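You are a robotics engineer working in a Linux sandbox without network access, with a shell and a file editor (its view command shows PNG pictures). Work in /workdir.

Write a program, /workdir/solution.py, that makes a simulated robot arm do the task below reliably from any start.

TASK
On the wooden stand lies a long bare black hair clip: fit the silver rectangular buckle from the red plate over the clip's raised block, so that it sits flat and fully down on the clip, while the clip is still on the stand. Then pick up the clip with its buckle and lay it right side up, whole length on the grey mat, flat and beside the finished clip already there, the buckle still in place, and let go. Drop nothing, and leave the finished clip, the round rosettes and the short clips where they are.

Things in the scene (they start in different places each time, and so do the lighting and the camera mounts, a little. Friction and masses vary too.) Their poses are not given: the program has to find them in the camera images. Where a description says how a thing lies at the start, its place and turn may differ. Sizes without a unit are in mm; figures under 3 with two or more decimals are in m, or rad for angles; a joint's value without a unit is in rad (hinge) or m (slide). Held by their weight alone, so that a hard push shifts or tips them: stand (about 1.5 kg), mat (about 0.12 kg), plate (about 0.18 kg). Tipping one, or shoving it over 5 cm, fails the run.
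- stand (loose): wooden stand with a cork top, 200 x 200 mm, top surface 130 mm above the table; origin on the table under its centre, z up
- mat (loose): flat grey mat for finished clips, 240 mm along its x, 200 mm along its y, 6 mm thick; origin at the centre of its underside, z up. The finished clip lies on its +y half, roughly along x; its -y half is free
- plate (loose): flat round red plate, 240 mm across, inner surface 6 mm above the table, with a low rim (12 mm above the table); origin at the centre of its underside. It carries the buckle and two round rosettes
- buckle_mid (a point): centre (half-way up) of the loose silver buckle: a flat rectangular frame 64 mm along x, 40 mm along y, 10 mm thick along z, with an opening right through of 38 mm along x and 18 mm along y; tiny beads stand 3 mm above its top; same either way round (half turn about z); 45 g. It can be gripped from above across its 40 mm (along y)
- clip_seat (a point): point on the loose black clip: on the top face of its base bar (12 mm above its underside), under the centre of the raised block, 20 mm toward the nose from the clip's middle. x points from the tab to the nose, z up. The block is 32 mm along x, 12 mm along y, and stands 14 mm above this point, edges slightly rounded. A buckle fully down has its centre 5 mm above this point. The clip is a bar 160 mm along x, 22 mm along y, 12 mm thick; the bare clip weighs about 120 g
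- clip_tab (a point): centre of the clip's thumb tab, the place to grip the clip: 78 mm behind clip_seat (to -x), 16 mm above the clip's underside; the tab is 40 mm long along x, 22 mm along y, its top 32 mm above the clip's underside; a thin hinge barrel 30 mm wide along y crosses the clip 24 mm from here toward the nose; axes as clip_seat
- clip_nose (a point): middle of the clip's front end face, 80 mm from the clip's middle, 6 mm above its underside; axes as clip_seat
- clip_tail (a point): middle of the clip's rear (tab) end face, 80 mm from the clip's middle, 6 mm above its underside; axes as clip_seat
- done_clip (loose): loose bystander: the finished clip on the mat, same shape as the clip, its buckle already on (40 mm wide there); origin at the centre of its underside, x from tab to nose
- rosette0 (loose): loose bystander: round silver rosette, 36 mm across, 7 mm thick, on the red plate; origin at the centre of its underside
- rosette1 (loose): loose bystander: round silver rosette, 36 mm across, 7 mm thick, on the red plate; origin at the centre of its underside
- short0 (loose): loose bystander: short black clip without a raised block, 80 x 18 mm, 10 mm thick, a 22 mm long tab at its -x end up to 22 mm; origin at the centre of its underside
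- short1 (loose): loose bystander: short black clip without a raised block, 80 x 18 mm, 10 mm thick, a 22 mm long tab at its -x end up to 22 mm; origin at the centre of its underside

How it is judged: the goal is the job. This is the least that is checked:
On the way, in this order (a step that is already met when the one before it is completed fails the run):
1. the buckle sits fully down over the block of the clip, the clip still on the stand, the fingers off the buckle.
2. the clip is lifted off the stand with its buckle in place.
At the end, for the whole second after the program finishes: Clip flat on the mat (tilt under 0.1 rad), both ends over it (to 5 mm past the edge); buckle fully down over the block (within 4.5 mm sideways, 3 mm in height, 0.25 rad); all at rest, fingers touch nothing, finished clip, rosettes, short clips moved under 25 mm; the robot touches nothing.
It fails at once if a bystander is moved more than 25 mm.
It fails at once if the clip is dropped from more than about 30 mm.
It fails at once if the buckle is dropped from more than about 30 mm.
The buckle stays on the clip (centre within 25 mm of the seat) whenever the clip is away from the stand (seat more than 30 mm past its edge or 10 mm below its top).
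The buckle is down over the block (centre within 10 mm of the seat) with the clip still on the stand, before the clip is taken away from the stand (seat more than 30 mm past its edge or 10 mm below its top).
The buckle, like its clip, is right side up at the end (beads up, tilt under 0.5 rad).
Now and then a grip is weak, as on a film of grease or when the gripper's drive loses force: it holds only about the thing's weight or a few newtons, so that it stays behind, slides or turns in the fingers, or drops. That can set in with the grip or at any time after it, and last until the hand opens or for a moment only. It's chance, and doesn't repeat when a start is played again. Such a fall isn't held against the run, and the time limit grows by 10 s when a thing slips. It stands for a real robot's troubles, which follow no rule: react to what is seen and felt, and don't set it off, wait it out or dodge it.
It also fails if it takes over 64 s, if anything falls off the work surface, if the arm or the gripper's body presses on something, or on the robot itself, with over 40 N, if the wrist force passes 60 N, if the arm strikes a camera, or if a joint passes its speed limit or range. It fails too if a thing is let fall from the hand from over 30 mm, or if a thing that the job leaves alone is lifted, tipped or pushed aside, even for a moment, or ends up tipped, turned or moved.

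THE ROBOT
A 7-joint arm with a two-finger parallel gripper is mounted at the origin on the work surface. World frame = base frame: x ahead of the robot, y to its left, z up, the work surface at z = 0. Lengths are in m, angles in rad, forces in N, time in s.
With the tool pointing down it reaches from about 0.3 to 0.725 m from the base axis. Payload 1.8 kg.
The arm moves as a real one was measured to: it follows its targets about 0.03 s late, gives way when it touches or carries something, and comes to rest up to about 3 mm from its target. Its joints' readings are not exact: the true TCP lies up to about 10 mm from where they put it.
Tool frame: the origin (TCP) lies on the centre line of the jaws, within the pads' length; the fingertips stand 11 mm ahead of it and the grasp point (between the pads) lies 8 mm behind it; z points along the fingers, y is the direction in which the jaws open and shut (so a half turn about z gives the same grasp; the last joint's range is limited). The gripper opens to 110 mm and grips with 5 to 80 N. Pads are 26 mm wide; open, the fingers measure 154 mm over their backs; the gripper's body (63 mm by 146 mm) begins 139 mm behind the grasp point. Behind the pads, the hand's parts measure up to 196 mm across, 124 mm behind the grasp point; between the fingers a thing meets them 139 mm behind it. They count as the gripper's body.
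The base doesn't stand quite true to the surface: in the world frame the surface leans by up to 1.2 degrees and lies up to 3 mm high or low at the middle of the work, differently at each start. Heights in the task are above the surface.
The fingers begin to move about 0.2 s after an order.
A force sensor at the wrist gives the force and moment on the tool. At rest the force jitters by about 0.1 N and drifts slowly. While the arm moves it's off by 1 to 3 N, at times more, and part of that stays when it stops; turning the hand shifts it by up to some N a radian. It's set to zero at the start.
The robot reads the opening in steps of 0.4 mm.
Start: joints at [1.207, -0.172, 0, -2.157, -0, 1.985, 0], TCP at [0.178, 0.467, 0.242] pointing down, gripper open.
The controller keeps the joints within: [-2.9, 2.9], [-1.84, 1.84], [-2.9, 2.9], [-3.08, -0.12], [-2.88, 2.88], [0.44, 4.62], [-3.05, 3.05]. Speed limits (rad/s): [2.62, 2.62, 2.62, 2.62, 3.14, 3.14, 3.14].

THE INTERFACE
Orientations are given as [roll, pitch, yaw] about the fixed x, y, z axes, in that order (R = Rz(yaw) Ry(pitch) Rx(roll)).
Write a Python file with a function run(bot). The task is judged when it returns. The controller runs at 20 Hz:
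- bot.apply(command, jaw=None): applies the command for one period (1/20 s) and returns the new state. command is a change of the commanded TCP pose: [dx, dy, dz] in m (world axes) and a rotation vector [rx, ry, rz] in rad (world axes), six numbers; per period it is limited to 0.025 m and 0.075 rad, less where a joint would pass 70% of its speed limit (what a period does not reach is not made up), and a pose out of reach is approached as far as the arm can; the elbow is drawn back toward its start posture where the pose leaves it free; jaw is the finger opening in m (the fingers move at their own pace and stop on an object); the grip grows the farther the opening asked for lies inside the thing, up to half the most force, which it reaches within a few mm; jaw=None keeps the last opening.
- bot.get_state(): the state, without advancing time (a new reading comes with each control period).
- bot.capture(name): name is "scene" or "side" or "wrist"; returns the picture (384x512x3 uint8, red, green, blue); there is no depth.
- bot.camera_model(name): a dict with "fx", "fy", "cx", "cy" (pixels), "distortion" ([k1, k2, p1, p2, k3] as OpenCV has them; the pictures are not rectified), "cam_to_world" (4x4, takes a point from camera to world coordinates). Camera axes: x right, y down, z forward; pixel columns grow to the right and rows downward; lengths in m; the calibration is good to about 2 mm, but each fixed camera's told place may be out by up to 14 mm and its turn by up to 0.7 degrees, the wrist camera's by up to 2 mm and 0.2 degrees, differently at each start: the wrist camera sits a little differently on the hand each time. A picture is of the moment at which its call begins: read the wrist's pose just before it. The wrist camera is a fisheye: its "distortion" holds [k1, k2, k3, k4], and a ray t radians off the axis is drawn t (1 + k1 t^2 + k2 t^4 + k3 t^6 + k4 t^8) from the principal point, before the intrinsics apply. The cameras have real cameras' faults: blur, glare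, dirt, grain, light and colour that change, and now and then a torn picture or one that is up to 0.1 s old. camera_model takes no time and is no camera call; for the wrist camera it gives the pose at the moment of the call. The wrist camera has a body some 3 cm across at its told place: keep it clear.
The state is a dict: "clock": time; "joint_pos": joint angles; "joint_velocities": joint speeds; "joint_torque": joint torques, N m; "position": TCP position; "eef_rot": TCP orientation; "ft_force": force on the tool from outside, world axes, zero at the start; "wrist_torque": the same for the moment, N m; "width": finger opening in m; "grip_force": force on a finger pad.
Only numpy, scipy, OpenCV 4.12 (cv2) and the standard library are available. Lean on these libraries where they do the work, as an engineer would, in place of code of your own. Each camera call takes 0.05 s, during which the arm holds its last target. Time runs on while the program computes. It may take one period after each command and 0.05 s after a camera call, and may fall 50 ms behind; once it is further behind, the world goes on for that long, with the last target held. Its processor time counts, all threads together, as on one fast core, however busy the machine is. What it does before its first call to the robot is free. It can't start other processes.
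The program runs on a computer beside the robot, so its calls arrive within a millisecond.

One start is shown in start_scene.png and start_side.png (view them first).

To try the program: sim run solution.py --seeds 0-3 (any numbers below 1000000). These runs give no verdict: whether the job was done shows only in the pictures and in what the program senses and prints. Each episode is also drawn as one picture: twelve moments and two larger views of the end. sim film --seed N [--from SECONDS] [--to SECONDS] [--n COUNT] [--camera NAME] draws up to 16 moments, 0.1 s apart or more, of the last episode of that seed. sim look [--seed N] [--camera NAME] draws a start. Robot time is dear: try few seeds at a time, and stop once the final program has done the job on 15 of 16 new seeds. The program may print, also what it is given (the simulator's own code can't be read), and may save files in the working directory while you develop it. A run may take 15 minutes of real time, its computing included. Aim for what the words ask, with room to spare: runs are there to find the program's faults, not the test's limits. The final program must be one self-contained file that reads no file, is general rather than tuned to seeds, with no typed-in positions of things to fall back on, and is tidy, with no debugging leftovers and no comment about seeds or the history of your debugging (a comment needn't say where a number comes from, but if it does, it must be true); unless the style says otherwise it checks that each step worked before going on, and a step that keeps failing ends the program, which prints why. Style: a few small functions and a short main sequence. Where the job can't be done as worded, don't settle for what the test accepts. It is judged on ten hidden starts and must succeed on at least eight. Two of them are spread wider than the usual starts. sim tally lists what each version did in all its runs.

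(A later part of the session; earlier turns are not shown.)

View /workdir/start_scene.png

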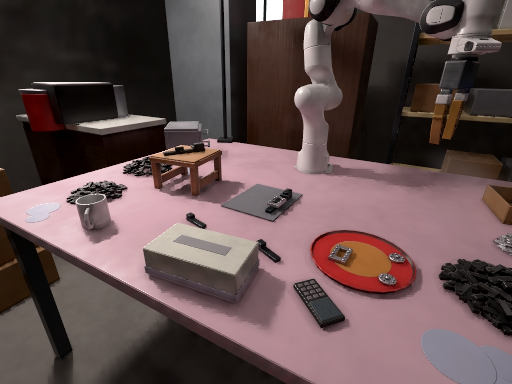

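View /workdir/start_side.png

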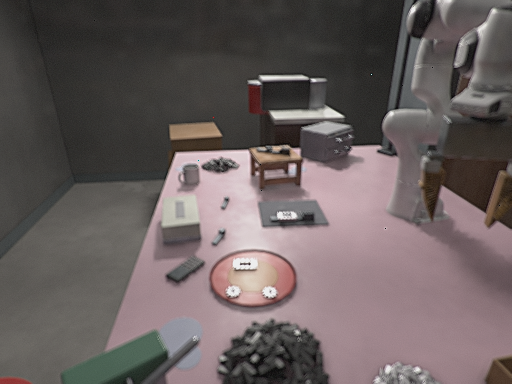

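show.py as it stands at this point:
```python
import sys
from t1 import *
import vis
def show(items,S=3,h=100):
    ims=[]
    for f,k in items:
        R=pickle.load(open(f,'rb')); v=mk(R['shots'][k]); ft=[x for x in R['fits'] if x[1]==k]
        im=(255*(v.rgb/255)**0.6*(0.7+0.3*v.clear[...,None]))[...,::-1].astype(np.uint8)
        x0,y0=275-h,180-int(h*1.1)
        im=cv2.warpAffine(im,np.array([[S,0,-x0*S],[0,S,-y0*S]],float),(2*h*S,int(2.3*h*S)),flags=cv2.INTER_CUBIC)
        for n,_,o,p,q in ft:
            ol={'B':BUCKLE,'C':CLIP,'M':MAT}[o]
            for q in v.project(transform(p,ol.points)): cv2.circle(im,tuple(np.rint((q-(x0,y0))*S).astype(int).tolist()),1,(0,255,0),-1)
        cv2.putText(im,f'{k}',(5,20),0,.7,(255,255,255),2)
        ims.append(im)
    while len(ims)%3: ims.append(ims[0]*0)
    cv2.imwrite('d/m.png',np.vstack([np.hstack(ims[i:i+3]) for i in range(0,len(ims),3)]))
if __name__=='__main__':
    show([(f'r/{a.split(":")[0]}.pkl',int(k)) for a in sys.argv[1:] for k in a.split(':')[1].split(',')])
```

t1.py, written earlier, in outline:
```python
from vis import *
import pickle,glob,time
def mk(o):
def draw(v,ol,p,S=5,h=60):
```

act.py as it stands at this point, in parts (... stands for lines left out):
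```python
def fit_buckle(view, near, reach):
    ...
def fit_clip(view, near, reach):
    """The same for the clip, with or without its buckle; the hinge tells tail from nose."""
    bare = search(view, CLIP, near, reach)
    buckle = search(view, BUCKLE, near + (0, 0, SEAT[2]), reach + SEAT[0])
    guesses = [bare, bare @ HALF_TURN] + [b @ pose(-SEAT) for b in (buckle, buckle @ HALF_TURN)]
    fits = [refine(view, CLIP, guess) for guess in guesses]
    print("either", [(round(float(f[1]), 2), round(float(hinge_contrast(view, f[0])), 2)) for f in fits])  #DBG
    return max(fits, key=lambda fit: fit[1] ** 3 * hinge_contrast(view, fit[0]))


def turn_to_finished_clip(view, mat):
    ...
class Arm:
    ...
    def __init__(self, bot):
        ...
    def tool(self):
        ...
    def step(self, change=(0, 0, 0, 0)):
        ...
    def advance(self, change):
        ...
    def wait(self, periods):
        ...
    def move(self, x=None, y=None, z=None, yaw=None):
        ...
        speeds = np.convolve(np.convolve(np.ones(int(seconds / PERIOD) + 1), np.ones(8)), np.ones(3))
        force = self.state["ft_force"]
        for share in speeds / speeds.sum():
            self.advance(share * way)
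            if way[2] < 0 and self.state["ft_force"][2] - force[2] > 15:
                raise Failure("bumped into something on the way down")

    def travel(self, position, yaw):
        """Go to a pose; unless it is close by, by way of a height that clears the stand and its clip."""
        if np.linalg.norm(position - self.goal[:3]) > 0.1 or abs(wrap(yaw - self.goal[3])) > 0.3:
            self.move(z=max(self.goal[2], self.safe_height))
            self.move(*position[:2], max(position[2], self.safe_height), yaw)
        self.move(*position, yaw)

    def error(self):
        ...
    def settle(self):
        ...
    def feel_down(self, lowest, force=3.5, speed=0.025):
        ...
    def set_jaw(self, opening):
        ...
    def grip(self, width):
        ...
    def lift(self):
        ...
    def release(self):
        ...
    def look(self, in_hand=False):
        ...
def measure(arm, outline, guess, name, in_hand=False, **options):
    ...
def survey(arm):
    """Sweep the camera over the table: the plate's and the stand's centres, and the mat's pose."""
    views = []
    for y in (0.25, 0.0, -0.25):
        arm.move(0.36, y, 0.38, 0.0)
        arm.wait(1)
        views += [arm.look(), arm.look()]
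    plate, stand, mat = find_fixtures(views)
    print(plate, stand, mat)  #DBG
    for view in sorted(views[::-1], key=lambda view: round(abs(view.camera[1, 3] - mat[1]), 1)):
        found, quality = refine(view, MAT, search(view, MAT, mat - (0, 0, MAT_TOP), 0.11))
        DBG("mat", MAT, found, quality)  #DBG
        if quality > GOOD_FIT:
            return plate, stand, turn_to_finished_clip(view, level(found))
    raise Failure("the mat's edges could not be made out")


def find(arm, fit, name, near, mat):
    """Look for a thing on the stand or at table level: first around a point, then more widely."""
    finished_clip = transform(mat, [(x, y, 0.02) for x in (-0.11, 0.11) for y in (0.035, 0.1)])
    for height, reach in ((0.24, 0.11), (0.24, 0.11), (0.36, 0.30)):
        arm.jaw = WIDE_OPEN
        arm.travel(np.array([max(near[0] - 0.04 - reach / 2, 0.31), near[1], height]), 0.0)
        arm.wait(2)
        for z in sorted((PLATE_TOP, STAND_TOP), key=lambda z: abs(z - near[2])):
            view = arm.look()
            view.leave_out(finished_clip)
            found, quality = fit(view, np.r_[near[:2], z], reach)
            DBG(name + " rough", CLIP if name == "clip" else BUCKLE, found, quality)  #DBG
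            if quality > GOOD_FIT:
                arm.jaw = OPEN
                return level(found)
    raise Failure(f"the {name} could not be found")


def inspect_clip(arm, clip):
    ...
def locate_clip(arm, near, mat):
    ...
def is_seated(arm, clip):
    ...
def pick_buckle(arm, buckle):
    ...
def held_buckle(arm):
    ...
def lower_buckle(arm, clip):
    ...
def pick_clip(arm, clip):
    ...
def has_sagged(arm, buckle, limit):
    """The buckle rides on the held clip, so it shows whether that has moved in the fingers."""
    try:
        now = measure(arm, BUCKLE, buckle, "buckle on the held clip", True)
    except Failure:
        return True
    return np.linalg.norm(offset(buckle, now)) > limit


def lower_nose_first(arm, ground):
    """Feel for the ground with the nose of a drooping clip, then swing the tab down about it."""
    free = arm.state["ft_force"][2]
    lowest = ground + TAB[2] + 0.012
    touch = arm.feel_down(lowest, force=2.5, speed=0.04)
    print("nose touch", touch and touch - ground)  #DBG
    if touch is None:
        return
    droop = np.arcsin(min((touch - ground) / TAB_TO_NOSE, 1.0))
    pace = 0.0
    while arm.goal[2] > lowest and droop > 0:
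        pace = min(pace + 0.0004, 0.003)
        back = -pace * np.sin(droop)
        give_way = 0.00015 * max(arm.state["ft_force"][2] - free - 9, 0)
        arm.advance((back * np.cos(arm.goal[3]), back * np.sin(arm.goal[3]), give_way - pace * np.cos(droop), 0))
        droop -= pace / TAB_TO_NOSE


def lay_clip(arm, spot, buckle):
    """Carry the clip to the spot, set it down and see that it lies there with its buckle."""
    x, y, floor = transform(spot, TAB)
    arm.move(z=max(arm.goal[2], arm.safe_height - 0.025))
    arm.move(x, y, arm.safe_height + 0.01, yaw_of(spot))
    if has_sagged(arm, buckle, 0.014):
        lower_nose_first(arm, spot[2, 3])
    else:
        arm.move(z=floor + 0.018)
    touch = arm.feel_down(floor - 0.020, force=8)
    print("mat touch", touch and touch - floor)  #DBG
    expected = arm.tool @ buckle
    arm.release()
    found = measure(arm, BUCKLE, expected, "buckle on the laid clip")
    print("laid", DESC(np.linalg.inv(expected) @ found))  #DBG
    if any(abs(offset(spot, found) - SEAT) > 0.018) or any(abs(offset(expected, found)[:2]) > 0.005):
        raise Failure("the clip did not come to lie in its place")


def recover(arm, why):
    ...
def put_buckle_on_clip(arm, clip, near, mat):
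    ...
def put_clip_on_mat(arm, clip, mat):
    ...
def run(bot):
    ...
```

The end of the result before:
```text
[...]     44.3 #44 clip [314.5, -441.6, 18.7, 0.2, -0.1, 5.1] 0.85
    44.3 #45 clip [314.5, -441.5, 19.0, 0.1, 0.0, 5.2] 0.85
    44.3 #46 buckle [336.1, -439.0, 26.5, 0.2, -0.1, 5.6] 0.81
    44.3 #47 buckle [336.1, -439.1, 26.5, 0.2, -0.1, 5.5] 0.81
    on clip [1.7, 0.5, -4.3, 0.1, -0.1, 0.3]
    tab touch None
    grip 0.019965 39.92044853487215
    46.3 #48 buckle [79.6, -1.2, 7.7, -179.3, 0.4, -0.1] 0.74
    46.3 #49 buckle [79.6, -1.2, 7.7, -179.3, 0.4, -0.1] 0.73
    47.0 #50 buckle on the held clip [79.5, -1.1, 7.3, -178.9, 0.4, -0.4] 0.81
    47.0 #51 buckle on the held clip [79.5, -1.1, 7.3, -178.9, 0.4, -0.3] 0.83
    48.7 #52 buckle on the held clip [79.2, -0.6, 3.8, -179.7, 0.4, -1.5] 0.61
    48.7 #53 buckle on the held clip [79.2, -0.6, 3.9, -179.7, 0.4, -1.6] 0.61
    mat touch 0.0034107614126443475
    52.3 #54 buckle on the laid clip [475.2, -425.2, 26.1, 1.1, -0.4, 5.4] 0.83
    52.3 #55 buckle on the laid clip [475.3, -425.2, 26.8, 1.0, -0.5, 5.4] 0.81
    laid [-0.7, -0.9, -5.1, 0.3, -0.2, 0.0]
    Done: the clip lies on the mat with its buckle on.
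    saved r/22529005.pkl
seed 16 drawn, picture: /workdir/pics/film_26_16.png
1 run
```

```bash
cd /workdir; python3 show.py 22484200:38,40,46,48,50 22529005:39,45,51,55; sim tally | tail -4
```

View /workdir/d/m.png

```text
version 10, dev_b.py: 1 runs, on seeds 16; peak wrist force 8 N, highest fall 7 mm, largest shift of a thing to be left alone 0 mm
version 11, dev_a.py: 1 runs, on seeds 14; peak wrist force 20 N, highest fall 8 mm, largest shift of a thing to be left alone 1 mm
version 12, dev_b.py: 1 runs, on seeds 16; peak wrist force 7 N, highest fall 9 mm, largest shift of a thing to be left alone 0 mm
The program as it stands hasn't run.
```

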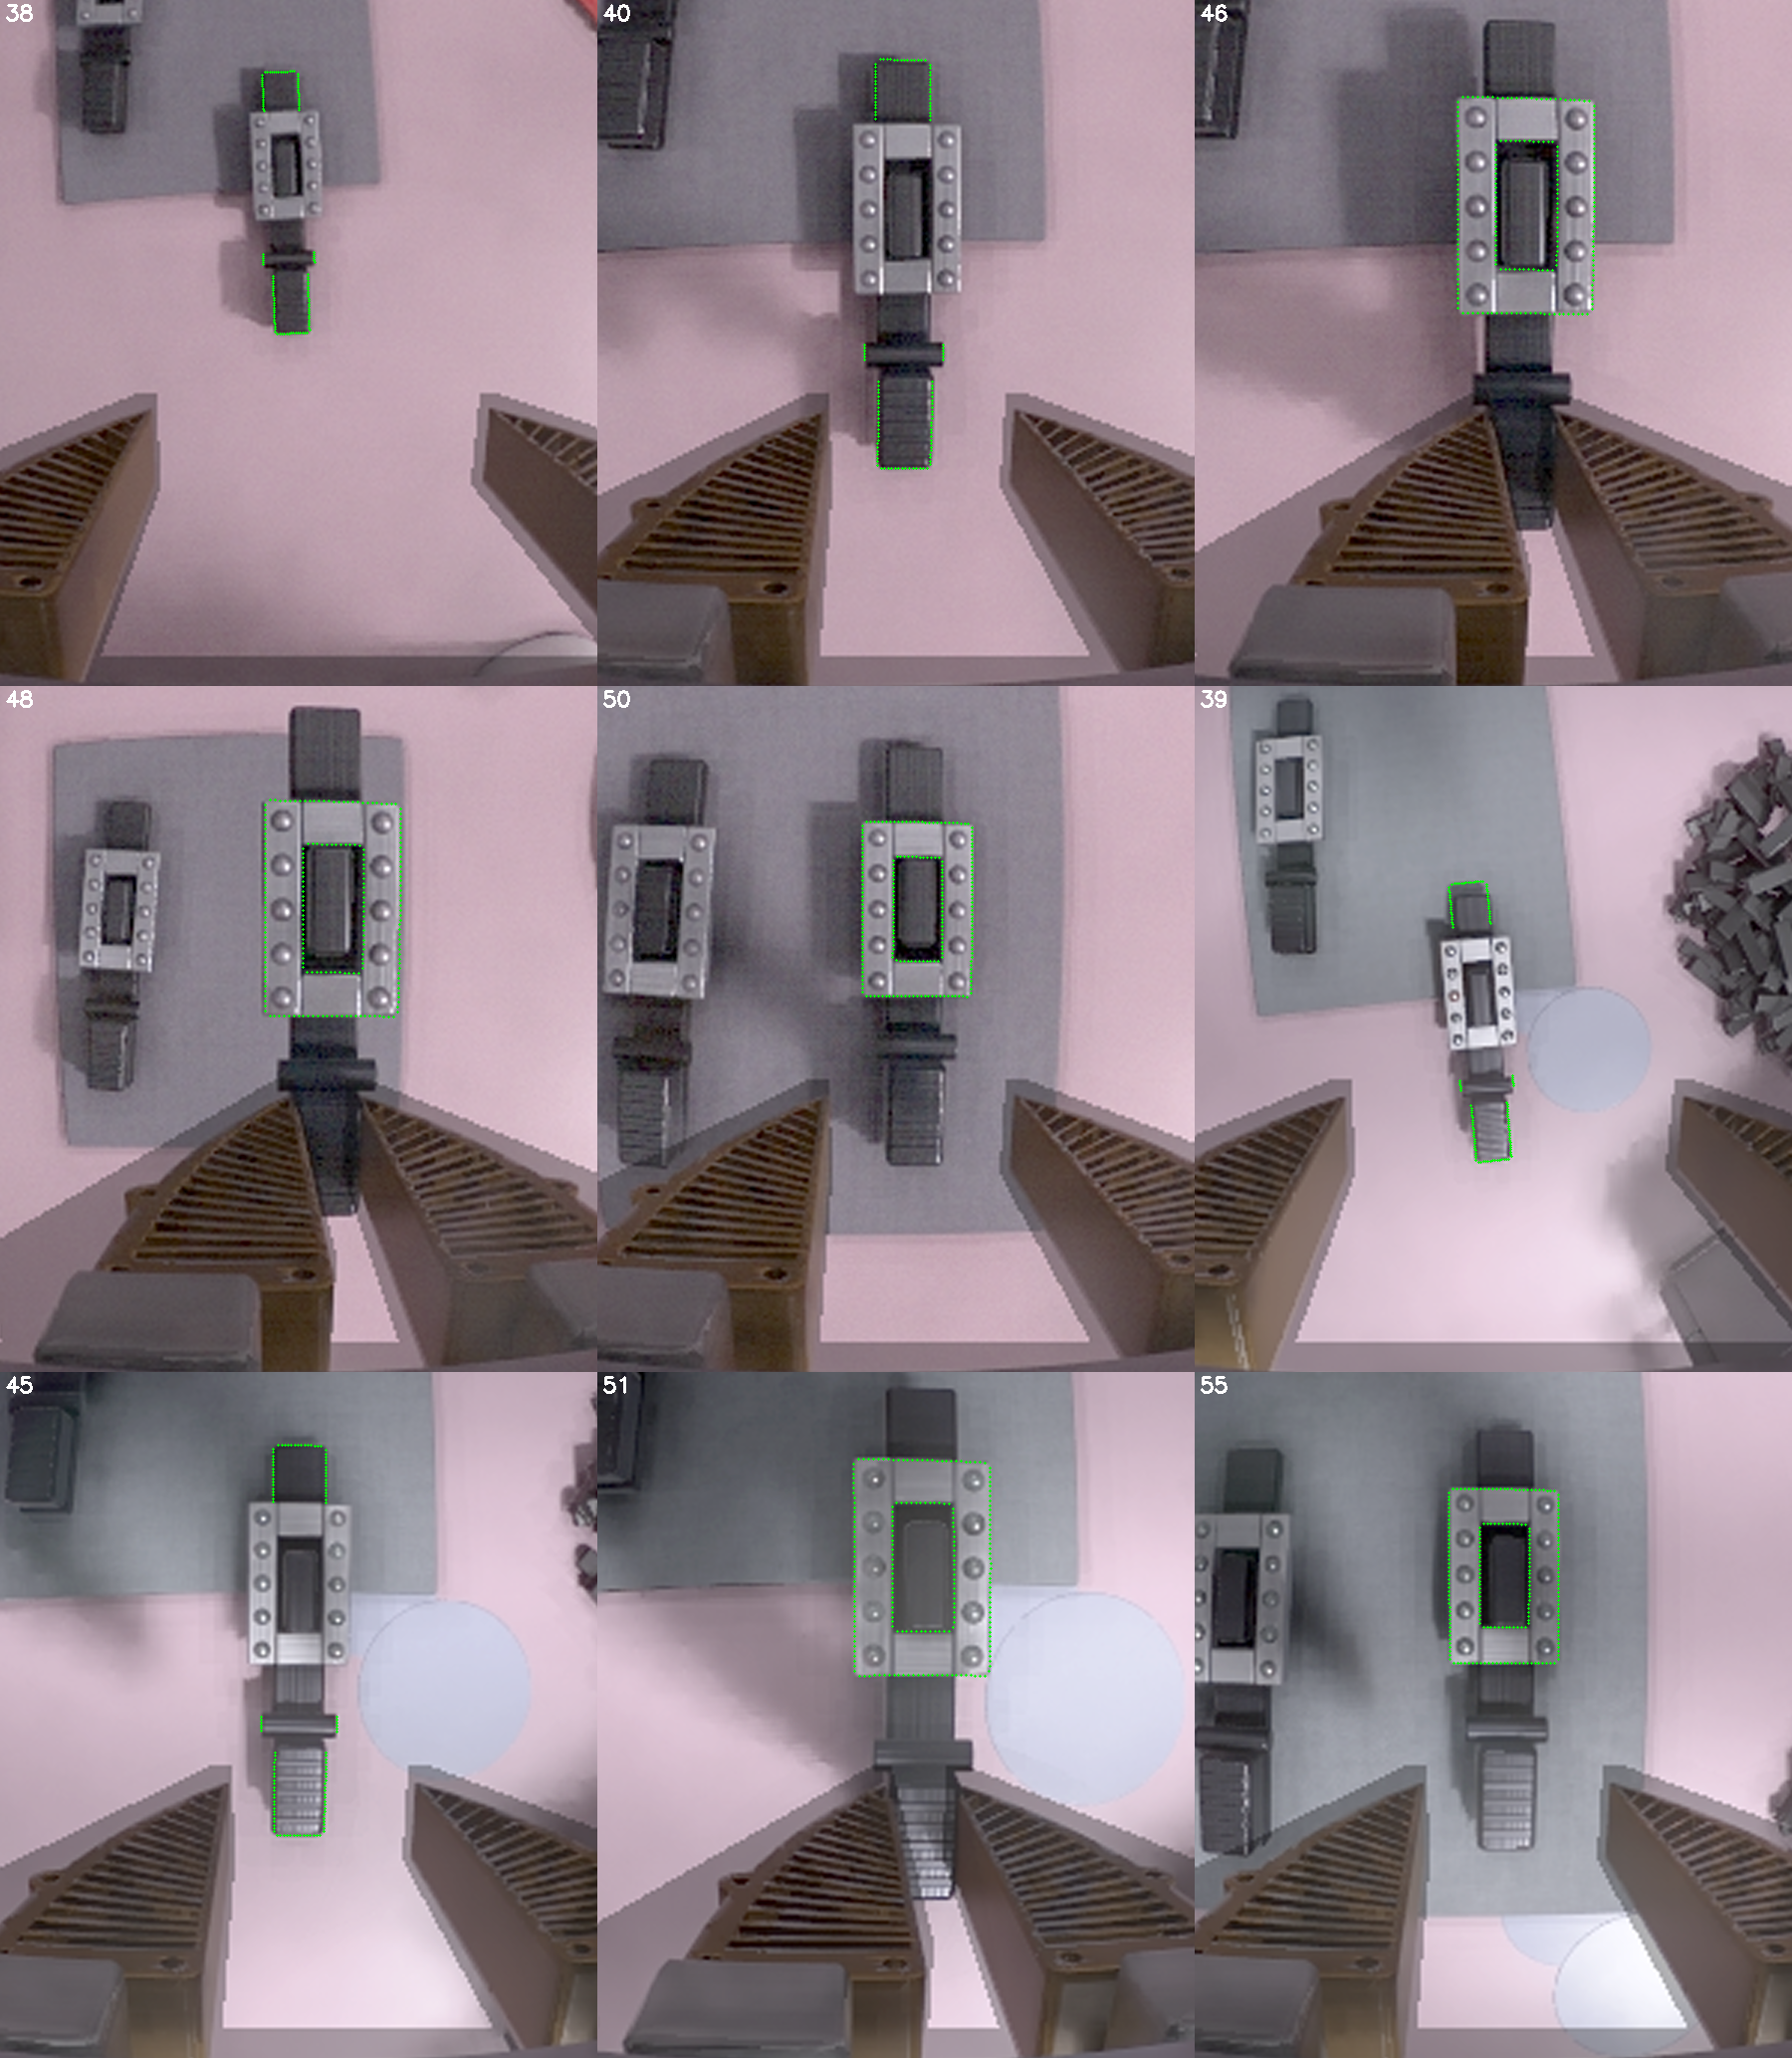

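```bash
cd /workdir; python3 - <<'E'
s=open('act.py').read()
s=s.replace('''    return max(fits, key=lambda fit: fit[1] ** 3 * hinge_contrast(view, fit[0]))
''','''    clip, quality = max(fits, key=lambda fit: fit[1] ** 3 * hinge_contrast(view, fit[0]))
    buckle_quality = refine(view, BUCKLE, clip @ pose(SEAT))[1]
    return clip, max(quality, (quality + buckle_quality) / 2)
''')
s=s.replace("(0, 0, MAT_TOP), 0.11)","(0, 0, MAT_TOP), 0.15)")
s=s.replace('''            self.move(z=max(self.goal[2], self.safe_height))
''','''            self.rise()
''').replace('''    def travel(''','''    def rise(self):
        self.move(z=max(self.goal[2], self.safe_height))

    def travel(''')
s=s.replace('''    for height, reach in ((0.24, 0.11), (0.24, 0.11), (0.36, 0.30)):
        arm.jaw = WIDE_OPEN
''','''    arm.rise()
    arm.jaw = WIDE_OPEN
    for height, reach in ((0.24, 0.11), (0.24, 0.11), (0.36, 0.30)):
''')
s=s.replace("return np.linalg.norm(offset(buckle, now)) > limit","return abs(offset(buckle, now)[2]) > limit")
s=s.replace("[:2]) > 0.005):\n        raise Failure(\"the clip did","[:2]) > 0.009):\n        raise Failure(\"the clip did")
s=s.replace('''    expected = arm.tool @ buckle
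''','''    if touch is None:
        raise Failure("felt no mat under the clip")
    expected = arm.tool @ buckle
''')
open('act.py','w').write(s)
E
cat vis.py act.py | grep -v '#DBG' > solution.py
cat > t6.py <<'E'
from t1 import *
import solution as S
for f in sorted(glob.glob('r/*.pkl')):
    R=pickle.load(open(f,'rb')); views=[mk(s) for s in R['shots'][:6]]
    cell, half = 0.01, 70
    x, y = np.meshgrid(*[np.arange(-half, half + 1) * cell] * 2)
    ir=(abs(y) < 1.5 * x) & (abs(y) < 0.52) & (np.hypot(x, y) < 0.78)
    disc = cv2.getStructuringElement(cv2.MORPH_ELLIPSE, (23, 23)).astype(np.float32)
    masks=[colour_masks(v) for v in views]; out=[]
    for i,z in enumerate((.006,.13,.006)):
        pl=pose((0,0,z)); vo=sum(v.top_down(m[i],pl,half,cell) for v,m in zip(views,masks)); se=sum(v.top_down(v.clear,pl,half,cell) for v in views)
        sh=cv2.filter2D(vo/np.maximum(se,1),-1,disc/disc.sum())*ir; at=np.unravel_index(sh.argmax(),sh.shape)
        far=sh*(np.hypot(x-x[at],y-y[at])>.2); a2=np.unravel_index(far.argmax(),sh.shape)
        out.append(f'({x[at]:.2f},{y[at]:.2f}) {sh[at]:.2f}/{far.max():.2f}')
    m=[q for q in R['fits'] if q[2]=='M'][-1]
    print(f,*out,f'({x[a2]:.2f},{y[a2]:.2f})',desc(m[3])[[0,1,5]],round(m[4],2))
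E
python3 t6.py; cat solution.py
```

```text
r/21622654.pkl (0.52,-0.09) 0.53/0.16 (0.40,-0.37) 0.71/0.20 (0.69,0.29) 0.74/0.42 (0.49,0.32) [605.1 334.3  -6.4] 1.0
r/21625988.pkl (0.54,0.35) 0.55/0.12 (0.53,-0.11) 0.56/0.20 (0.45,-0.38) 0.68/0.09 (0.26,-0.31) [ 448.1 -378.4   -8.6] 0.98
r/21864134.pkl (0.52,-0.09) 0.53/0.16 (0.40,-0.37) 0.71/0.20 (0.69,0.29) 0.74/0.42 (0.49,0.32) [605.1 334.3  -6.4] 1.0
r/21864156.pkl (0.52,0.25) 0.54/0.16 (0.49,-0.01) 0.81/0.23 (0.51,-0.32) 0.66/0.14 (0.70,-0.25) [ 507.  -309.9   -6.1] 1.0
r/21864866.pkl (0.44,-0.25) 0.57/0.08 (0.54,0.28) 0.81/0.19 (0.51,0.02) 0.75/0.22 (0.70,0.09) [520.9  48.9  -8.6] 0.95
r/21866103.pkl (0.53,-0.33) 0.54/0.17 (0.55,0.36) 0.79/0.20 (0.62,-0.01) 0.50/0.12 (0.35,-0.51) [615.6  15.2  -3.6] 0.96
r/21983490.pkl (0.57,0.11) 0.56/0.16 (0.46,0.38) 0.75/0.20 (0.57,-0.31) 0.71/0.10 (0.03,-0.04) [ 579.5 -289.    -7.3] 1.0
r/21986093.pkl (0.59,-0.09) 0.57/0.11 (0.49,0.36) 0.77/0.20 (0.48,-0.44) 0.71/0.12 (0.30,-0.35) [ 481.7 -414.    -9.3] 0.99
r/21992674.pkl (0.47,-0.39) 0.32/0.04 (0.55,-0.01) 0.78/0.17 (0.48,0.22) 0.68/0.13 (0.68,0.24) [490.7 243.   -7. ] 0.99
r/21996601.pkl (0.55,0.03) 0.53/0.11 (0.42,0.37) 0.81/0.20 (0.51,-0.38) 0.60/0.18 (0.32,-0.45) [ 505.4 -370.2    5.2] 1.0
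r/22012994.pkl (0.61,-0.09) 0.51/0.14 (0.43,-0.36) 0.47/0.20 (0.52,0.23) 0.73/0.19 (0.70,0.32) [525.5 262.1   3.1] 1.0
r/22013411.pkl (0.50,-0.23) 0.52/0.17 (0.53,0.03) 0.76/0.23 (0.48,0.33) 0.77/0.14 (0.68,0.34) [490.9 356.6  -3.3] 0.99
r/22020560.pkl (0.49,0.02) 0.54/0.09 (0.52,0.28) 0.63/0.24 (0.46,-0.42) 0.67/0.12 (0.26,-0.38) [ 449.9 -392.7    5.2] 1.0
r/22022736.pkl (0.50,-0.42) 0.44/0.06 (0.50,-0.05) 0.78/0.19 (0.70,0.21) 0.75/0.33 (0.50,0.22) [631.4 247.4   1.2] 1.0
r/22237519.pkl (0.57,0.11) 0.56/0.16 (0.46,0.38) 0.75/0.20 (0.57,-0.31) 0.71/0.10 (0.03,-0.04) [ 579.5 -289.    -7.3] 1.0
r/22295115.pkl (0.61,-0.09) 0.51/0.14 (0.43,-0.36) 0.47/0.20 (0.52,0.23) 0.73/0.19 (0.70,0.32) [525.5 262.1   3.1] 1.0
r/22317672.pkl (0.50,-0.23) 0.52/0.17 (0.53,0.03) 0.76/0.23 (0.48,0.33) 0.77/0.14 (0.68,0.34) [490.9 356.6  -3.3] 0.99
r/22400967.pkl (0.61,-0.09) 0.51/0.14 (0.43,-0.36) 0.47/0.20 (0.52,0.23) 0.73/0.19 (0.70,0.32) [525.5 262.1   3.1] 1.0
r/22432085.pkl (0.49,0.02) 0.54/0.09 (0.52,0.28) 0.63/0.24 (0.46,-0.42) 0.67/0.12 (0.26,-0.38) [ 449.8 -392.7    5.2] 0.99
r/22484200.pkl (0.61,-0.09) 0.51/0.14 (0.43,-0.36) 0.47/0.20 (0.52,0.23) 0.73/0.19 (0.70,0.32) [525.5 262.1   3.1] 1.0
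r/22529005.pkl (0.49,0.02) 0.54/0.09 (0.52,0.28) 0.63/0.24 (0.46,-0.42) 0.67/0.12 (0.26,-0.38) [ 449.8 -392.7    5.2] 0.99
"""Fit the buckle on the hair clip, then lay the clip on the mat.

Everything is found with the wrist camera: the plate, stand and mat by colour in
a survey from above, the clip and the buckle by fitting their outlines close up.
Heights are felt with the force sensor. Poses are 4x4 matrices in the world frame.
"""
import cv2
import numpy as np
from scipy.optimize import least_squares
from scipy.spatial.transform import Rotation

cv2.setNumThreads(1)

# Sizes of the things (m).
STAND_TOP, PLATE_TOP, MAT_TOP = 0.130, 0.006, 0.006
BUCKLE_WIDTH, BUCKLE_THICK, TAB_WIDTH = 0.040, 0.010, 0.022
SEAT = np.array([0.020, 0.0, 0.012])    # underside of a seated buckle, in the clip's frame
TAB = np.array([-0.057, 0.0, 0.017])    # where the TCP goes to grip the clip
TAB_TO_NOSE = 0.136
FREE_SPOT = (0.0, -0.035, MAT_TOP)      # where the clip goes, in the mat's frame
FINGERTIP = 0.011               # how far the fingertips stand ahead of the TCP

PERIOD = 0.05
OPEN, WIDE_OPEN = 0.060, 0.110   # jaw openings: to take hold, to see past the fingers
CLEARANCE = 0.056               # TCP height above a clip's underside that clears its tab
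FIRM_GRIP = 30.0                # N on a pad; a sound grip reads 40
GOOD_FIT, FAIR_FIT = 0.7, 0.5   # share of an outline on edges: to find a thing, to keep track of it
TRIES = 3


class Failure(Exception):
    """A step did not work."""


# ---------------------------------------------------------------- geometry

def pose(position, yaw=0.0, pitch=0.0, roll=0.0):
    out = np.eye(4)
    out[:3, :3] = Rotation.from_euler("xyz", [roll, pitch, yaw]).as_matrix()
    out[:3, 3] = position
    return out


def transform(frame, points):
    return np.asarray(points) @ frame[:3, :3].T + frame[:3, 3]


def offset(frame, other):
    """Where the other frame's origin lies, in this frame."""
    return np.linalg.solve(frame, other)[:3, 3]


def level(frame):
    return pose(frame[:3, 3], yaw_of(frame))


def yaw_of(frame):
    return np.arctan2(frame[1, 0], frame[0, 0])


def tilt_of(frame):
    return np.arccos(min(abs(frame[2, 2]), 1.0))


def wrap(angle, period=2 * np.pi):
    return (angle + period / 2) % period - period / 2


HALF_TURN = pose((0, 0, 0), np.pi)


def sides(x0, x1, y, z):
    return [((x0, -y, z), (x1, -y, z)), ((x1, y, z), (x0, y, z))]


def end(x, y, z):
    return [((x, -y * np.sign(x), z), (x, y * np.sign(x), z))]


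def hole(edges):
    return [(b, a) for a, b in edges]


def rectangle(length, width, z):
    x, y = length / 2, width / 2
    return sides(-x, x, y, z) + end(-x, y, z) + end(x, y, z)


class Outline:
    """A thing's edges seen from above, anticlockwise, in mm from the centre of its underside."""

    def __init__(self, edges, cell):
        self.cell = cell / 1000
        points, tangents = [], []
        for a, b in np.array(edges, float) / 1000:
            length = np.linalg.norm(b - a)
            along = np.linspace(a, b, int(length / self.cell) + 3)[1:-1]
            points += list(along)
            tangents += [(b - a) / length] * len(along)
        self.points, self.tangents = np.array(points), np.array(tangents)
        self.height = np.median(self.points[:, 2])
        self.radius = np.linalg.norm(self.points[:, :2], axis=1).max()
        self.templates = [(yaw, self.template(yaw)) for yaw in np.radians(np.arange(-90, 90, 5))]

    def template(self, yaw):
        """The edges turned by yaw, each drawn as its doubled direction angle."""
        half = int(self.radius / self.cell) + 2
        turn = pose((0, 0, 0), yaw)
        col, row = np.rint(transform(turn, self.points)[:, :2] / self.cell + half).astype(int).T
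        tx, ty, _ = transform(turn, self.tangents).T
        out = np.zeros((2 * half + 1, 2 * half + 1, 2), np.float32)
        np.add.at(out, (row, col), np.c_[ty * ty - tx * tx, -2 * tx * ty] / len(row))
        return out


BUCKLE = Outline(rectangle(64, 40, 10) + hole(rectangle(38, 18, 10)), cell=1.5)
# The clip's outline leaves out the stretch that the buckle covers; its corners are rounded.
HINGE = Outline(sides(-38, -30, 15, 20), cell=1.5)
CLIP = Outline(end(79.5, 10, 11) + sides(54, 79, 10.6, 11) + sides(-38, -30, 15, 20)
               + sides(-77, -42, 10, 30) + end(-77, 10, 30), cell=1.5)
MAT = Outline(rectangle(240, 200, 6), cell=5)


# ------------------------------------------------------------------ vision

class View:
    """A wrist picture, with the camera's and the tool's pose in the frame called origin."""

    def __init__(self, image, model, tool, width, origin=np.eye(4)):
        self.K = np.array([[model["fx"], 0, model["cx"]], [0, model["fy"], model["cy"]], [0, 0, 1]])
        self.D = np.array(model["distortion"], float)
        self.camera = np.linalg.inv(origin) @ model["cam_to_world"]
        self.to_camera = np.linalg.inv(self.camera)
        self.tool = np.linalg.inv(origin) @ tool
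        self.rgb = image.astype(np.float32)
        self.clear = np.ones(image.shape[:2], np.float32)
        self.leave_out_hand(width)
        red, green, blue = cv2.split(self.rgb)
        total = red + green + blue + 20
        # Colour counts for more than brightness, so that shadows make only weak edges.
        self.features = cv2.merge([1.5 * (red - blue) / total, (red - green) / total, 0.15 * np.log(total)])

    def project(self, points):
        rays = transform(self.to_camera, points)[None]
        return cv2.fisheye.projectPoints(rays, np.zeros(3), np.zeros(3), self.K, self.D)[0][0]

    def leave_out_hand(self, width):
        self.clear[290:] = 0        # the gripper's body
        section = [(-0.001, 0.013), (0.005, 0.013), (0.026, -0.045), (0.057, -0.110), (-0.001, -0.110)]
        for side in (-1, 1):
            finger = [(x, side * (width / 2 + y), z) for x in (-0.016, 0.016) for y, z in section]
            self.leave_out(transform(self.tool, finger))

    def leave_out(self, corners):
        """Treat what lies within these corners as hidden."""
        pixels = np.rint(self.project(corners)).astype(np.int32)
        cv2.fillConvexPoly(self.clear, cv2.convexHull(pixels), 0)

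    def top_down(self, layer, frame, half, cell):
        """A layer of the picture laid on a frame's xy plane; half is in cells, columns run along x."""
        grid = np.array([[cell, 0, -half * cell], [0, cell, -half * cell], [0, 0, 0], [0, 0, 1]])
        cell_to_ray = (self.to_camera @ frame @ grid)[:3]
        maps = cv2.fisheye.initUndistortRectifyMap(
            self.K, self.D, np.eye(3), np.linalg.inv(cell_to_ray), (2 * half + 1,) * 2, cv2.CV_32FC1)
        return cv2.remap(layer, *maps, cv2.INTER_LINEAR)


def sample(layer, pixels):
    return cv2.remap(layer, pixels.astype(np.float32), None, cv2.INTER_LINEAR)


def search(view, outline, centre, reach):
    """The level pose within reach of centre whose edges match best, up to a half turn."""
    cell = outline.cell
    half = int((reach + outline.radius) / cell) + 2
    plane = pose(np.add(centre, (0, 0, outline.height)))
    flat = cv2.GaussianBlur(view.top_down(view.features, plane, half, cell), (0, 0), 0.7)
    gx, gy = cv2.Sobel(flat, -1, 1, 0, scale=1 / 8), cv2.Sobel(flat, -1, 0, 1, scale=1 / 8)
    xx, yy, xy = (gx * gx).sum(2), (gy * gy).sum(2), (gx * gy).sum(2)
    weight = view.top_down(view.clear, plane, half, cell) / (xx + yy + 0.025 ** 2)
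    edges = cv2.GaussianBlur(cv2.merge([(xx - yy) * weight, 2 * xy * weight]), (0, 0), 0.8)
    best = (-np.inf, None)
    for yaw, template in outline.templates:
        scores = cv2.matchTemplate(edges, template, cv2.TM_CCORR)
        _, score, _, at = cv2.minMaxLoc(scores)
        if score > best[0]:
            shift = (np.array(at) - len(scores) // 2) * cell
            best = (score, pose(np.add(centre, (*shift, 0)), yaw))
    return best[1]


def find_edges(view, outline, guess, reach):
    """Look across each outline point, reach pixels either way, for the strongest edge.

    Returns the points in sight, their outward normals in the picture, the edge pixels and
    how far those lie from the guess (infinite where there is no edge).
    """
    pixels = view.project(transform(guess, outline.points))
    along = view.project(transform(guess, outline.points + 0.001 * outline.tangents)) - pixels
    normals = along[:, ::-1] * (-1, 1) / np.linalg.norm(along, axis=1, keepdims=True)
    seen = sample(view.clear, pixels[None])[0] > 0.99
    steps = np.arange(-reach - 1, reach + 1.1, 0.5)
    profiles = sample(view.features, pixels[:, None] + steps[:, None] * normals[:, None])
    # The things are grey or black, so the colour can only get warmer going outward.
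    strength = np.linalg.norm(np.maximum(profiles[:, 4:] - profiles[:, :-4], (0, 0, -np.inf)), axis=2)
    peak = np.maximum(strength - 0.75 * strength.max(1, keepdims=True), 1e-9)
    peak *= abs(steps[2:-2] - steps[2:-2][strength.argmax(1), None]) <= 1
    offsets = peak @ steps[2:-2] / peak.sum(1)
    misses = np.where(strength.max(1) > 0.025, abs(offsets), np.inf)
    edges = pixels + offsets[:, None] * normals
    return outline.points[seen], normals[seen], edges[seen], misses[seen]


def refine(view, outline, guess, reach=5, give=(0.02, 0.02, 0.01, 0.015, 0.015, 0.3)):
    """Fit the outline to the picture. Returns the pose and the share of edges that agree.

    give says how far the guess may be out, along and about its own x, y, z.
    """
    def moved(change):
        step = np.eye(4)
        step[:3, :3] = Rotation.from_rotvec(change[3:]).as_matrix()
        step[:3, 3] = change[:3]
        return guess @ step

    def residuals(change):
        gaps = ((view.project(transform(moved(change), points)) - edges) * normals).sum(1)
        return np.r_[weights * gaps, change / give]

    change = np.zeros(6)
    for span in (reach, reach, 3, 2):
        points, normals, edges, misses = find_edges(view, outline, moved(change), span)
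        if np.isfinite(misses).sum() < 0.2 * len(outline.points):
            return guess, 0.0
        weights = np.isfinite(misses) * 1.0
        for _ in range(2):
            change = least_squares(residuals, change, x_scale=give, method="lm", max_nfev=16).x
            gaps = residuals(change)[:-6] / np.maximum(weights, 1e-9)
            weights = np.isfinite(misses) / np.sqrt(1 + (gaps / (0.25 * span)) ** 2)
    misses = find_edges(view, outline, moved(change), 3)[3]
    return moved(change), np.sum(misses < 1.0) / max(len(misses), 0.5 * len(outline.points))


def hinge_contrast(view, clip):
    """How much the picture changes across the two tips of the hinge barrel."""
    inner, outer = (sample(view.features, view.project(transform(clip, HINGE.points * (1, k, 1)))[None])[0]
                    for k in (0.87, 1.17))
    return np.prod([np.linalg.norm(tip.mean(0)) for tip in np.split(inner - outer, 2)]) ** 0.5


def bead_contrast(view, buckle):
    """How strongly the brightness repeats along the buckle's two rows of five beads."""
    rows = [(x, y, 0.011) for y in (-0.0145, 0.0145) for x in np.arange(-32, 33) / 1000]
    beads = sample(np.log(view.rgb.sum(2) + 20), view.project(transform(buckle, rows))[None])
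    return np.median(beads.reshape(10, 13)[:, 2:-2], axis=0).std()


def colour_masks(view):
    """Where the picture shows the plate's red, the stand's cork and the mat's grey."""
    logs = np.log(cv2.blur(view.rgb, (3, 3)) + 4)
    table = np.median(logs[40:200:4, 100:420:4].reshape(-1, 3), axis=0)
    red, green, blue = cv2.split(logs - table)
    mottle = cv2.blur(abs(green - cv2.blur(green, (5, 5))), (5, 5))
    masks = [red - green > 0.35,
             (green - blue > 0.25) & (red - green < 0.35),
             (red - green < -0.13) & (green - blue < 0.25) & (mottle < 0.035) & (green < 0.3)]
    return [mask * view.clear for mask in masks]


def find_fixtures(views):
    """Rough centres of the plate, the stand's top and the mat."""
    cell, half = 0.01, 70
    x, y = np.meshgrid(*[np.arange(-half, half + 1) * cell] * 2)
    in_reach = (abs(y) < 1.5 * x) & (abs(y) < 0.52) & (np.hypot(x, y) < 0.78)
    disc = cv2.getStructuringElement(cv2.MORPH_ELLIPSE, (23, 23)).astype(np.float32)
    masks = [colour_masks(view) for view in views]
    centres = []
    for i, (name, z) in enumerate((("plate", PLATE_TOP), ("stand", STAND_TOP), ("mat", MAT_TOP))):
        plane = pose((0, 0, z))
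        votes = sum(v.top_down(m[i], plane, half, cell) for v, m in zip(views, masks))
        seen = sum(v.top_down(v.clear, plane, half, cell) for v in views)
        share = cv2.filter2D(votes / np.maximum(seen, 1), -1, disc / disc.sum()) * in_reach
< truncated lines 303-312 >
...ine(view, BUCKLE, search(view, BUCKLE, near, reach))


def fit_clip(view, near, reach):
    """The same for the clip, with or without its buckle; the hinge tells tail from nose."""
    bare = search(view, CLIP, near, reach)
    buckle = search(view, BUCKLE, near + (0, 0, SEAT[2]), reach + SEAT[0])
    guesses = [bare, bare @ HALF_TURN] + [b @ pose(-SEAT) for b in (buckle, buckle @ HALF_TURN)]
    fits = [refine(view, CLIP, guess) for guess in guesses]
    clip, quality = max(fits, key=lambda fit: fit[1] ** 3 * hinge_contrast(view, fit[0]))
    buckle_quality = refine(view, BUCKLE, clip @ pose(SEAT))[1]
    return clip, max(quality, (quality + buckle_quality) / 2)


def turn_to_finished_clip(view, mat):
    """The mat's pose, turned so that its +y half is the one with more detail in it."""
    flat = view.top_down(view.features[..., 2], mat @ pose((0, 0, 0.015)), 42, 0.002)
    detail = abs(cv2.Laplacian(flat, -1, ksize=3))
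    return mat if detail[43:].sum() > detail[:42].sum() else mat @ HALF_TURN


# ------------------------------------------------------------------ motion

class Arm:
    """Moves the tool, always pointing down, and watches what it holds."""

    def __init__(self, bot):
        self.bot = bot
        self.state = bot.get_state()
        self.goal = np.r_[self.state["position"], self.state["eef_rot"][2]]   # x, y, z, yaw
        self.jaw = self.state["width"]
        self.held_width = None
        self.safe_height = STAND_TOP + CLEARANCE + 0.03     # lowered once the stand is measured

    @property
    def tool(self):
        return pose(self.state["position"], *self.state["eef_rot"][::-1])

    def step(self, change=(0, 0, 0, 0)):
        self.state = self.bot.apply([*change[:3], 0, 0, change[3]], self.jaw)
        if self.held_width and self.state["width"] < self.held_width - 0.005:
            self.held_width = None
            raise Failure("it slipped out of the fingers")

    def advance(self, change):
        self.goal += change
        self.step(change)

    def wait(self, periods):
        for _ in range(periods):
            self.step()

    def move(self, x=None, y=None, z=None, yaw=None):
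        """A straight move; what is not given stays. The 0.4 s ramps keep the arm from swaying."""
        target = np.array([at if to is None else to for to, at in zip((x, y, z, yaw), self.goal)])
        bearing = np.arctan2(target[1], target[0])
        target[3] = bearing + wrap(target[3] - bearing)     # keeps the last joint in its range
        way = target - self.goal
        if abs(way).max() < 2e-4:
            return
        seconds = np.hypot(np.linalg.norm(way[:3]) / 0.4, way[3] / 1.2)
        speeds = np.convolve(np.convolve(np.ones(int(seconds / PERIOD) + 1), np.ones(8)), np.ones(3))
        force = self.state["ft_force"]
        for share in speeds / speeds.sum():
            self.advance(share * way)
            if way[2] < 0 and self.state["ft_force"][2] - force[2] > 15:
                raise Failure("bumped into something on the way down")

    def rise(self):
        self.move(z=max(self.goal[2], self.safe_height))

    def travel(self, position, yaw):
        """Go to a pose; unless it is close by, by way of a height that clears the stand and its clip."""
        if np.linalg.norm(position - self.goal[:3]) > 0.1 or abs(wrap(yaw - self.goal[3])) > 0.3:
            self.rise()
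            self.move(*position[:2], max(position[2], self.safe_height), yaw)
        self.move(*position, yaw)

    def error(self):
        return np.r_[self.goal[:3] - self.state["position"], wrap(self.goal[3] - self.state["eef_rot"][2])]

    def settle(self):
        """Trim away the arm's resting error."""
        self.wait(2)
        for _ in range(15):
            self.step(0.2 * self.error())
            if np.linalg.norm(self.error()[:2]) < 0.0005:
                break

    def feel_down(self, lowest, force=3.5, speed=0.025):
        """Lower until something pushes back; returns the TCP's height there, None if nothing did."""
        rest = []
        for _ in range(3):
            self.step()
            rest.append(self.state["ft_force"][2])
        while self.goal[2] > lowest:
            push = self.state["ft_force"][2] - np.mean(rest)
            if push > force:
                return self.state["position"][2]
            down = PERIOD * (0.01 if push > 2 else speed)
            self.goal[2] -= down
            self.step((*(0.12 * self.error()[:2]), -down, 0))
        return None

    def set_jaw(self, opening):
        self.held_width, self.jaw = None, opening
        self.wait(7)
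        for _ in range(15):
            before = self.state["width"]
            self.step()
            if abs(self.state["width"] - before) < 0.0005:
                break

    def grip(self, width):
        self.set_jaw(width - 0.012)
        if abs(self.state["width"] - width) > 0.005:
            raise Failure(f"the fingers closed to {1000 * self.state['width']:.0f} mm, not on the thing")
        self.held_width = self.state["width"]

    def lift(self):
        """Raise the held thing a little, to learn of a weak grip while it has not far to fall."""
        self.move(z=self.goal[2] + 0.020)
        if self.state["grip_force"] < FIRM_GRIP:
            raise Failure("the grip is weak")

    def release(self):
        """Take the pressure off, let go and draw back."""
        self.held_width = None
        self.move(z=self.state["position"][2])
        self.set_jaw(OPEN)
        self.move(z=self.goal[2] + 0.045)

    def look(self, in_hand=False):
        """A picture placed in the world, or in the tool's frame for a thing in the hand."""
        self.state = self.bot.get_state()
        model = self.bot.camera_model("wrist")
        origin = self.tool if in_hand else np.eye(4)
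        return View(self.bot.capture("wrist"), model, self.tool, self.state["width"], origin)


# -------------------------------------------------------------------- task

def measure(arm, outline, guess, name, in_hand=False, **options):
    """Refine a pose in fresh pictures until two of them agree, as one may be torn or stale."""
    fits = []
    for _ in range(6):
        found, quality = refine(arm.look(in_hand), outline, guess, **options)
        if quality > FAIR_FIT:
            for earlier in fits:
                if np.linalg.norm(offset(earlier, found) * (1, 1, 0.3)) < 0.0008:
                    found[:3, 3] = (found[:3, 3] + earlier[:3, 3]) / 2
                    return found
            fits.append(found)
    raise Failure(f"the {name} is not where it should be")


def survey(arm):
    """Sweep the camera over the table: the plate's and the stand's centres, and the mat's pose."""
    views = []
    for y in (0.25, 0.0, -0.25):
        arm.move(0.36, y, 0.38, 0.0)
        arm.wait(1)
        views += [arm.look(), arm.look()]
    plate, stand, mat = find_fixtures(views)
    for view in sorted(views[::-1], key=lambda view: round(abs(view.camera[1, 3] - mat[1]), 1)):
        found, quality = refine(view, MAT, search(view, MAT, mat - (0, 0, MAT_TOP), 0.15))
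        if quality > GOOD_FIT:
            return plate, stand, turn_to_finished_clip(view, level(found))
    raise Failure("the mat's edges could not be made out")


def find(arm, fit, name, near, mat):
    """Look for a thing on the stand or at table level: first around a point, then more widely."""
    finished_clip = transform(mat, [(x, y, 0.02) for x in (-0.11, 0.11) for y in (0.035, 0.1)])
    arm.rise()
    arm.jaw = WIDE_OPEN
    for height, reach in ((0.24, 0.11), (0.24, 0.11), (0.36, 0.30)):
        arm.travel(np.array([max(near[0] - 0.04 - reach / 2, 0.31), near[1], height]), 0.0)
        arm.wait(2)
        for z in sorted((PLATE_TOP, STAND_TOP), key=lambda z: abs(z - near[2])):
            view = arm.look()
            view.leave_out(finished_clip)
            found, quality = fit(view, np.r_[near[:2], z], reach)
            if quality > GOOD_FIT:
                arm.jaw = OPEN
                return level(found)
    raise Failure(f"the {name} could not be found")


def inspect_clip(arm, clip):
    """Measure the clip from just above its tab."""
    arm.travel(transform(clip, TAB) + (0, 0, 0.055), yaw_of(clip))
    arm.wait(2)
    return measure(arm, CLIP, level(clip), "clip")


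def locate_clip(arm, near, mat):
    return inspect_clip(arm, find(arm, fit_clip, "clip", near, mat))


def is_seated(arm, clip):
    """Whether the buckle is seen down around the block."""
    try:
        buckle = measure(arm, BUCKLE, clip @ pose(SEAT), "buckle")
    except Failure:
        return False
    return all(abs(offset(clip, buckle) - SEAT) < (0.0045, 0.004, 0.009))


def pick_buckle(arm, buckle):
    """Grip the buckle with the fingertips just clear of what it lies on, and lift it."""
    arm.travel(buckle[:3, 3] + (0, 0, FINGERTIP + 0.045), yaw_of(buckle))
    arm.wait(2)
    buckle = measure(arm, BUCKLE, buckle, "buckle")
    if bead_contrast(arm.look(), buckle) < 0.05:
        raise Failure("the buckle lies upside down")
    floor = buckle[2, 3] + FINGERTIP
    arm.move(*buckle[:2, 3], floor + 0.009, yaw_of(buckle))
    arm.settle()
    touch = arm.feel_down(floor - 0.012)
    arm.move(z=floor - 0.003 if touch is None else touch + 0.0015)
    arm.grip(BUCKLE_WIDTH)
    arm.lift()
    held_buckle(arm)


def held_buckle(arm):
    """The pose of the buckle in the fingers, in the tool's frame."""
    guess = pose((0, 0, FINGERTIP + 0.001), roll=np.pi)
    return measure(arm, BUCKLE, guess, "held buckle", True, give=(0.01, 0.005, 0.002, 0.01, 0.03, 0.02))


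def lower_buckle(arm, clip):
    """Lower the held buckle over the block and let go; if it lands on top, aim afresh a little aside."""
    arm.travel(transform(level(clip), (SEAT[0], 0, CLEARANCE)), yaw_of(clip))
    for aside in ((0, 0), (0, 0), (0.003, 0), (-0.003, 0), (0, 0.003), (0, -0.003)):
        arm.settle()
        held = held_buckle(arm)
        clip = measure(arm, CLIP, clip, "clip", give=(0.01, 0.01, 0.0003, 0.002, 0.002, 0.05))
        seat = level(clip @ pose(SEAT + (*aside, 0)))
        tool = seat @ np.linalg.inv(pose(held[:3, 3], yaw_of(held), roll=np.pi))
        seated = tool[2, 3]
        arm.move(*tool[:2, 3], seated + 0.021, yaw_of(tool))
        arm.settle()
        touch = arm.feel_down(seated - 0.009)
        if touch is None or touch < seated + 0.007:
            arm.release()
            return
        arm.move(z=clip[2, 3] + CLEARANCE)
    raise Failure("the buckle does not go down over the block")


def pick_clip(arm, clip):
    """Grip the tab and lift a little. Returns the buckle's pose in the tool's frame."""
    tab = transform(clip, TAB)
    arm.move(*tab[:2], tab[2] + 0.008, yaw_of(clip))
    arm.settle()
    touch = arm.feel_down(tab[2])
    if touch is not None:
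        arm.move(z=touch + 0.004)
    arm.grip(TAB_WIDTH)
    buckle = measure(arm, BUCKLE, np.linalg.solve(arm.tool, clip @ pose(SEAT)), "buckle", True)
    arm.lift()
    if has_sagged(arm, buckle, 0.006):
        raise Failure("the clip has slipped in the fingers")
    return buckle


def has_sagged(arm, buckle, limit):
    """The buckle rides on the held clip, so it shows whether that has moved in the fingers."""
    try:
        now = measure(arm, BUCKLE, buckle, "buckle on the held clip", True)
    except Failure:
        return True
    return abs(offset(buckle, now)[2]) > limit


def lower_nose_first(arm, ground):
    """Feel for the ground with the nose of a drooping clip, then swing the tab down about it."""
    free = arm.state["ft_force"][2]
    lowest = ground + TAB[2] + 0.012
    touch = arm.feel_down(lowest, force=2.5, speed=0.04)
    if touch is None:
        return
    droop = np.arcsin(min((touch - ground) / TAB_TO_NOSE, 1.0))
    pace = 0.0
    while arm.goal[2] > lowest and droop > 0:
        pace = min(pace + 0.0004, 0.003)
        back = -pace * np.sin(droop)
        give_way = 0.00015 * max(arm.state["ft_force"][2] - free - 9, 0)
        arm.advance((back * np.cos(arm.goal[3]), back * np.sin(arm.goal[3]), give_way - pace * np.cos(droop), 0))
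        droop -= pace / TAB_TO_NOSE


def lay_clip(arm, spot, buckle):
    """Carry the clip to the spot, set it down and see that it lies there with its buckle."""
    x, y, floor = transform(spot, TAB)
    arm.move(z=max(arm.goal[2], arm.safe_height - 0.025))
    arm.move(x, y, arm.safe_height + 0.01, yaw_of(spot))
    if has_sagged(arm, buckle, 0.014):
        lower_nose_first(arm, spot[2, 3])
    else:
        arm.move(z=floor + 0.018)
    touch = arm.feel_down(floor - 0.020, force=8)
    if touch is None:
        raise Failure("felt no mat under the clip")
    expected = arm.tool @ buckle
    arm.release()
    found = measure(arm, BUCKLE, expected, "buckle on the laid clip")
    if any(abs(offset(spot, found) - SEAT) > 0.018) or any(abs(offset(expected, found)[:2]) > 0.009):
        raise Failure("the clip did not come to lie in its place")


def recover(arm, why):
    """After a mishap, put down whatever is still held. Returns where the hand was."""
    print(f"{arm.state['clock']:.1f} s: {why}")
    here = arm.goal[:3].copy()
    try:
        if arm.held_width:
            arm.feel_down(0.0, force=8, speed=0.05)
    except Failure:
        pass
    arm.release()
    return here


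def put_buckle_on_clip(arm, clip, near, mat):
    """Fetch the buckle from near a point and seat it. Returns the clip's pose as last seen."""
    for _ in range(TRIES):
        buckle = find(arm, fit_buckle, "buckle", near, mat)
        try:
            pick_buckle(arm, buckle)
            lower_buckle(arm, clip)
            clip = inspect_clip(arm, clip)
            if is_seated(arm, clip):
                return clip
            raise Failure("the buckle is not seen down over the block")
        except Failure as why:
            near = recover(arm, why)
        if np.linalg.norm((near - clip[:3, 3])[:2]) < 0.1:
            clip = locate_clip(arm, clip[:3, 3], mat)
            if is_seated(arm, clip):
                return clip
    raise Failure("the buckle could not be fitted")


def put_clip_on_mat(arm, clip, mat):
    for _ in range(TRIES):
        try:
            return lay_clip(arm, mat @ pose(FREE_SPOT), pick_clip(arm, clip))
        except Failure as why:
            near = recover(arm, why)
        clip = locate_clip(arm, near, mat)
        if not is_seated(arm, clip):
            clip = put_buckle_on_clip(arm, clip, clip[:3, 3], mat)
    raise Failure("the clip could not be laid on the mat")


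def run(bot):
    arm = Arm(bot)
    try:
        plate, stand, mat = survey(arm)
        clip = locate_clip(arm, stand, mat)
        arm.safe_height = clip[2, 3] + CLEARANCE
        clip = put_buckle_on_clip(arm, clip, plate, mat)
        put_clip_on_mat(arm, clip, mat)
        print("Done: the clip lies on the mat with its buckle on.")
    except Failure as why:
        print(f"Stopped: {why}.")
```

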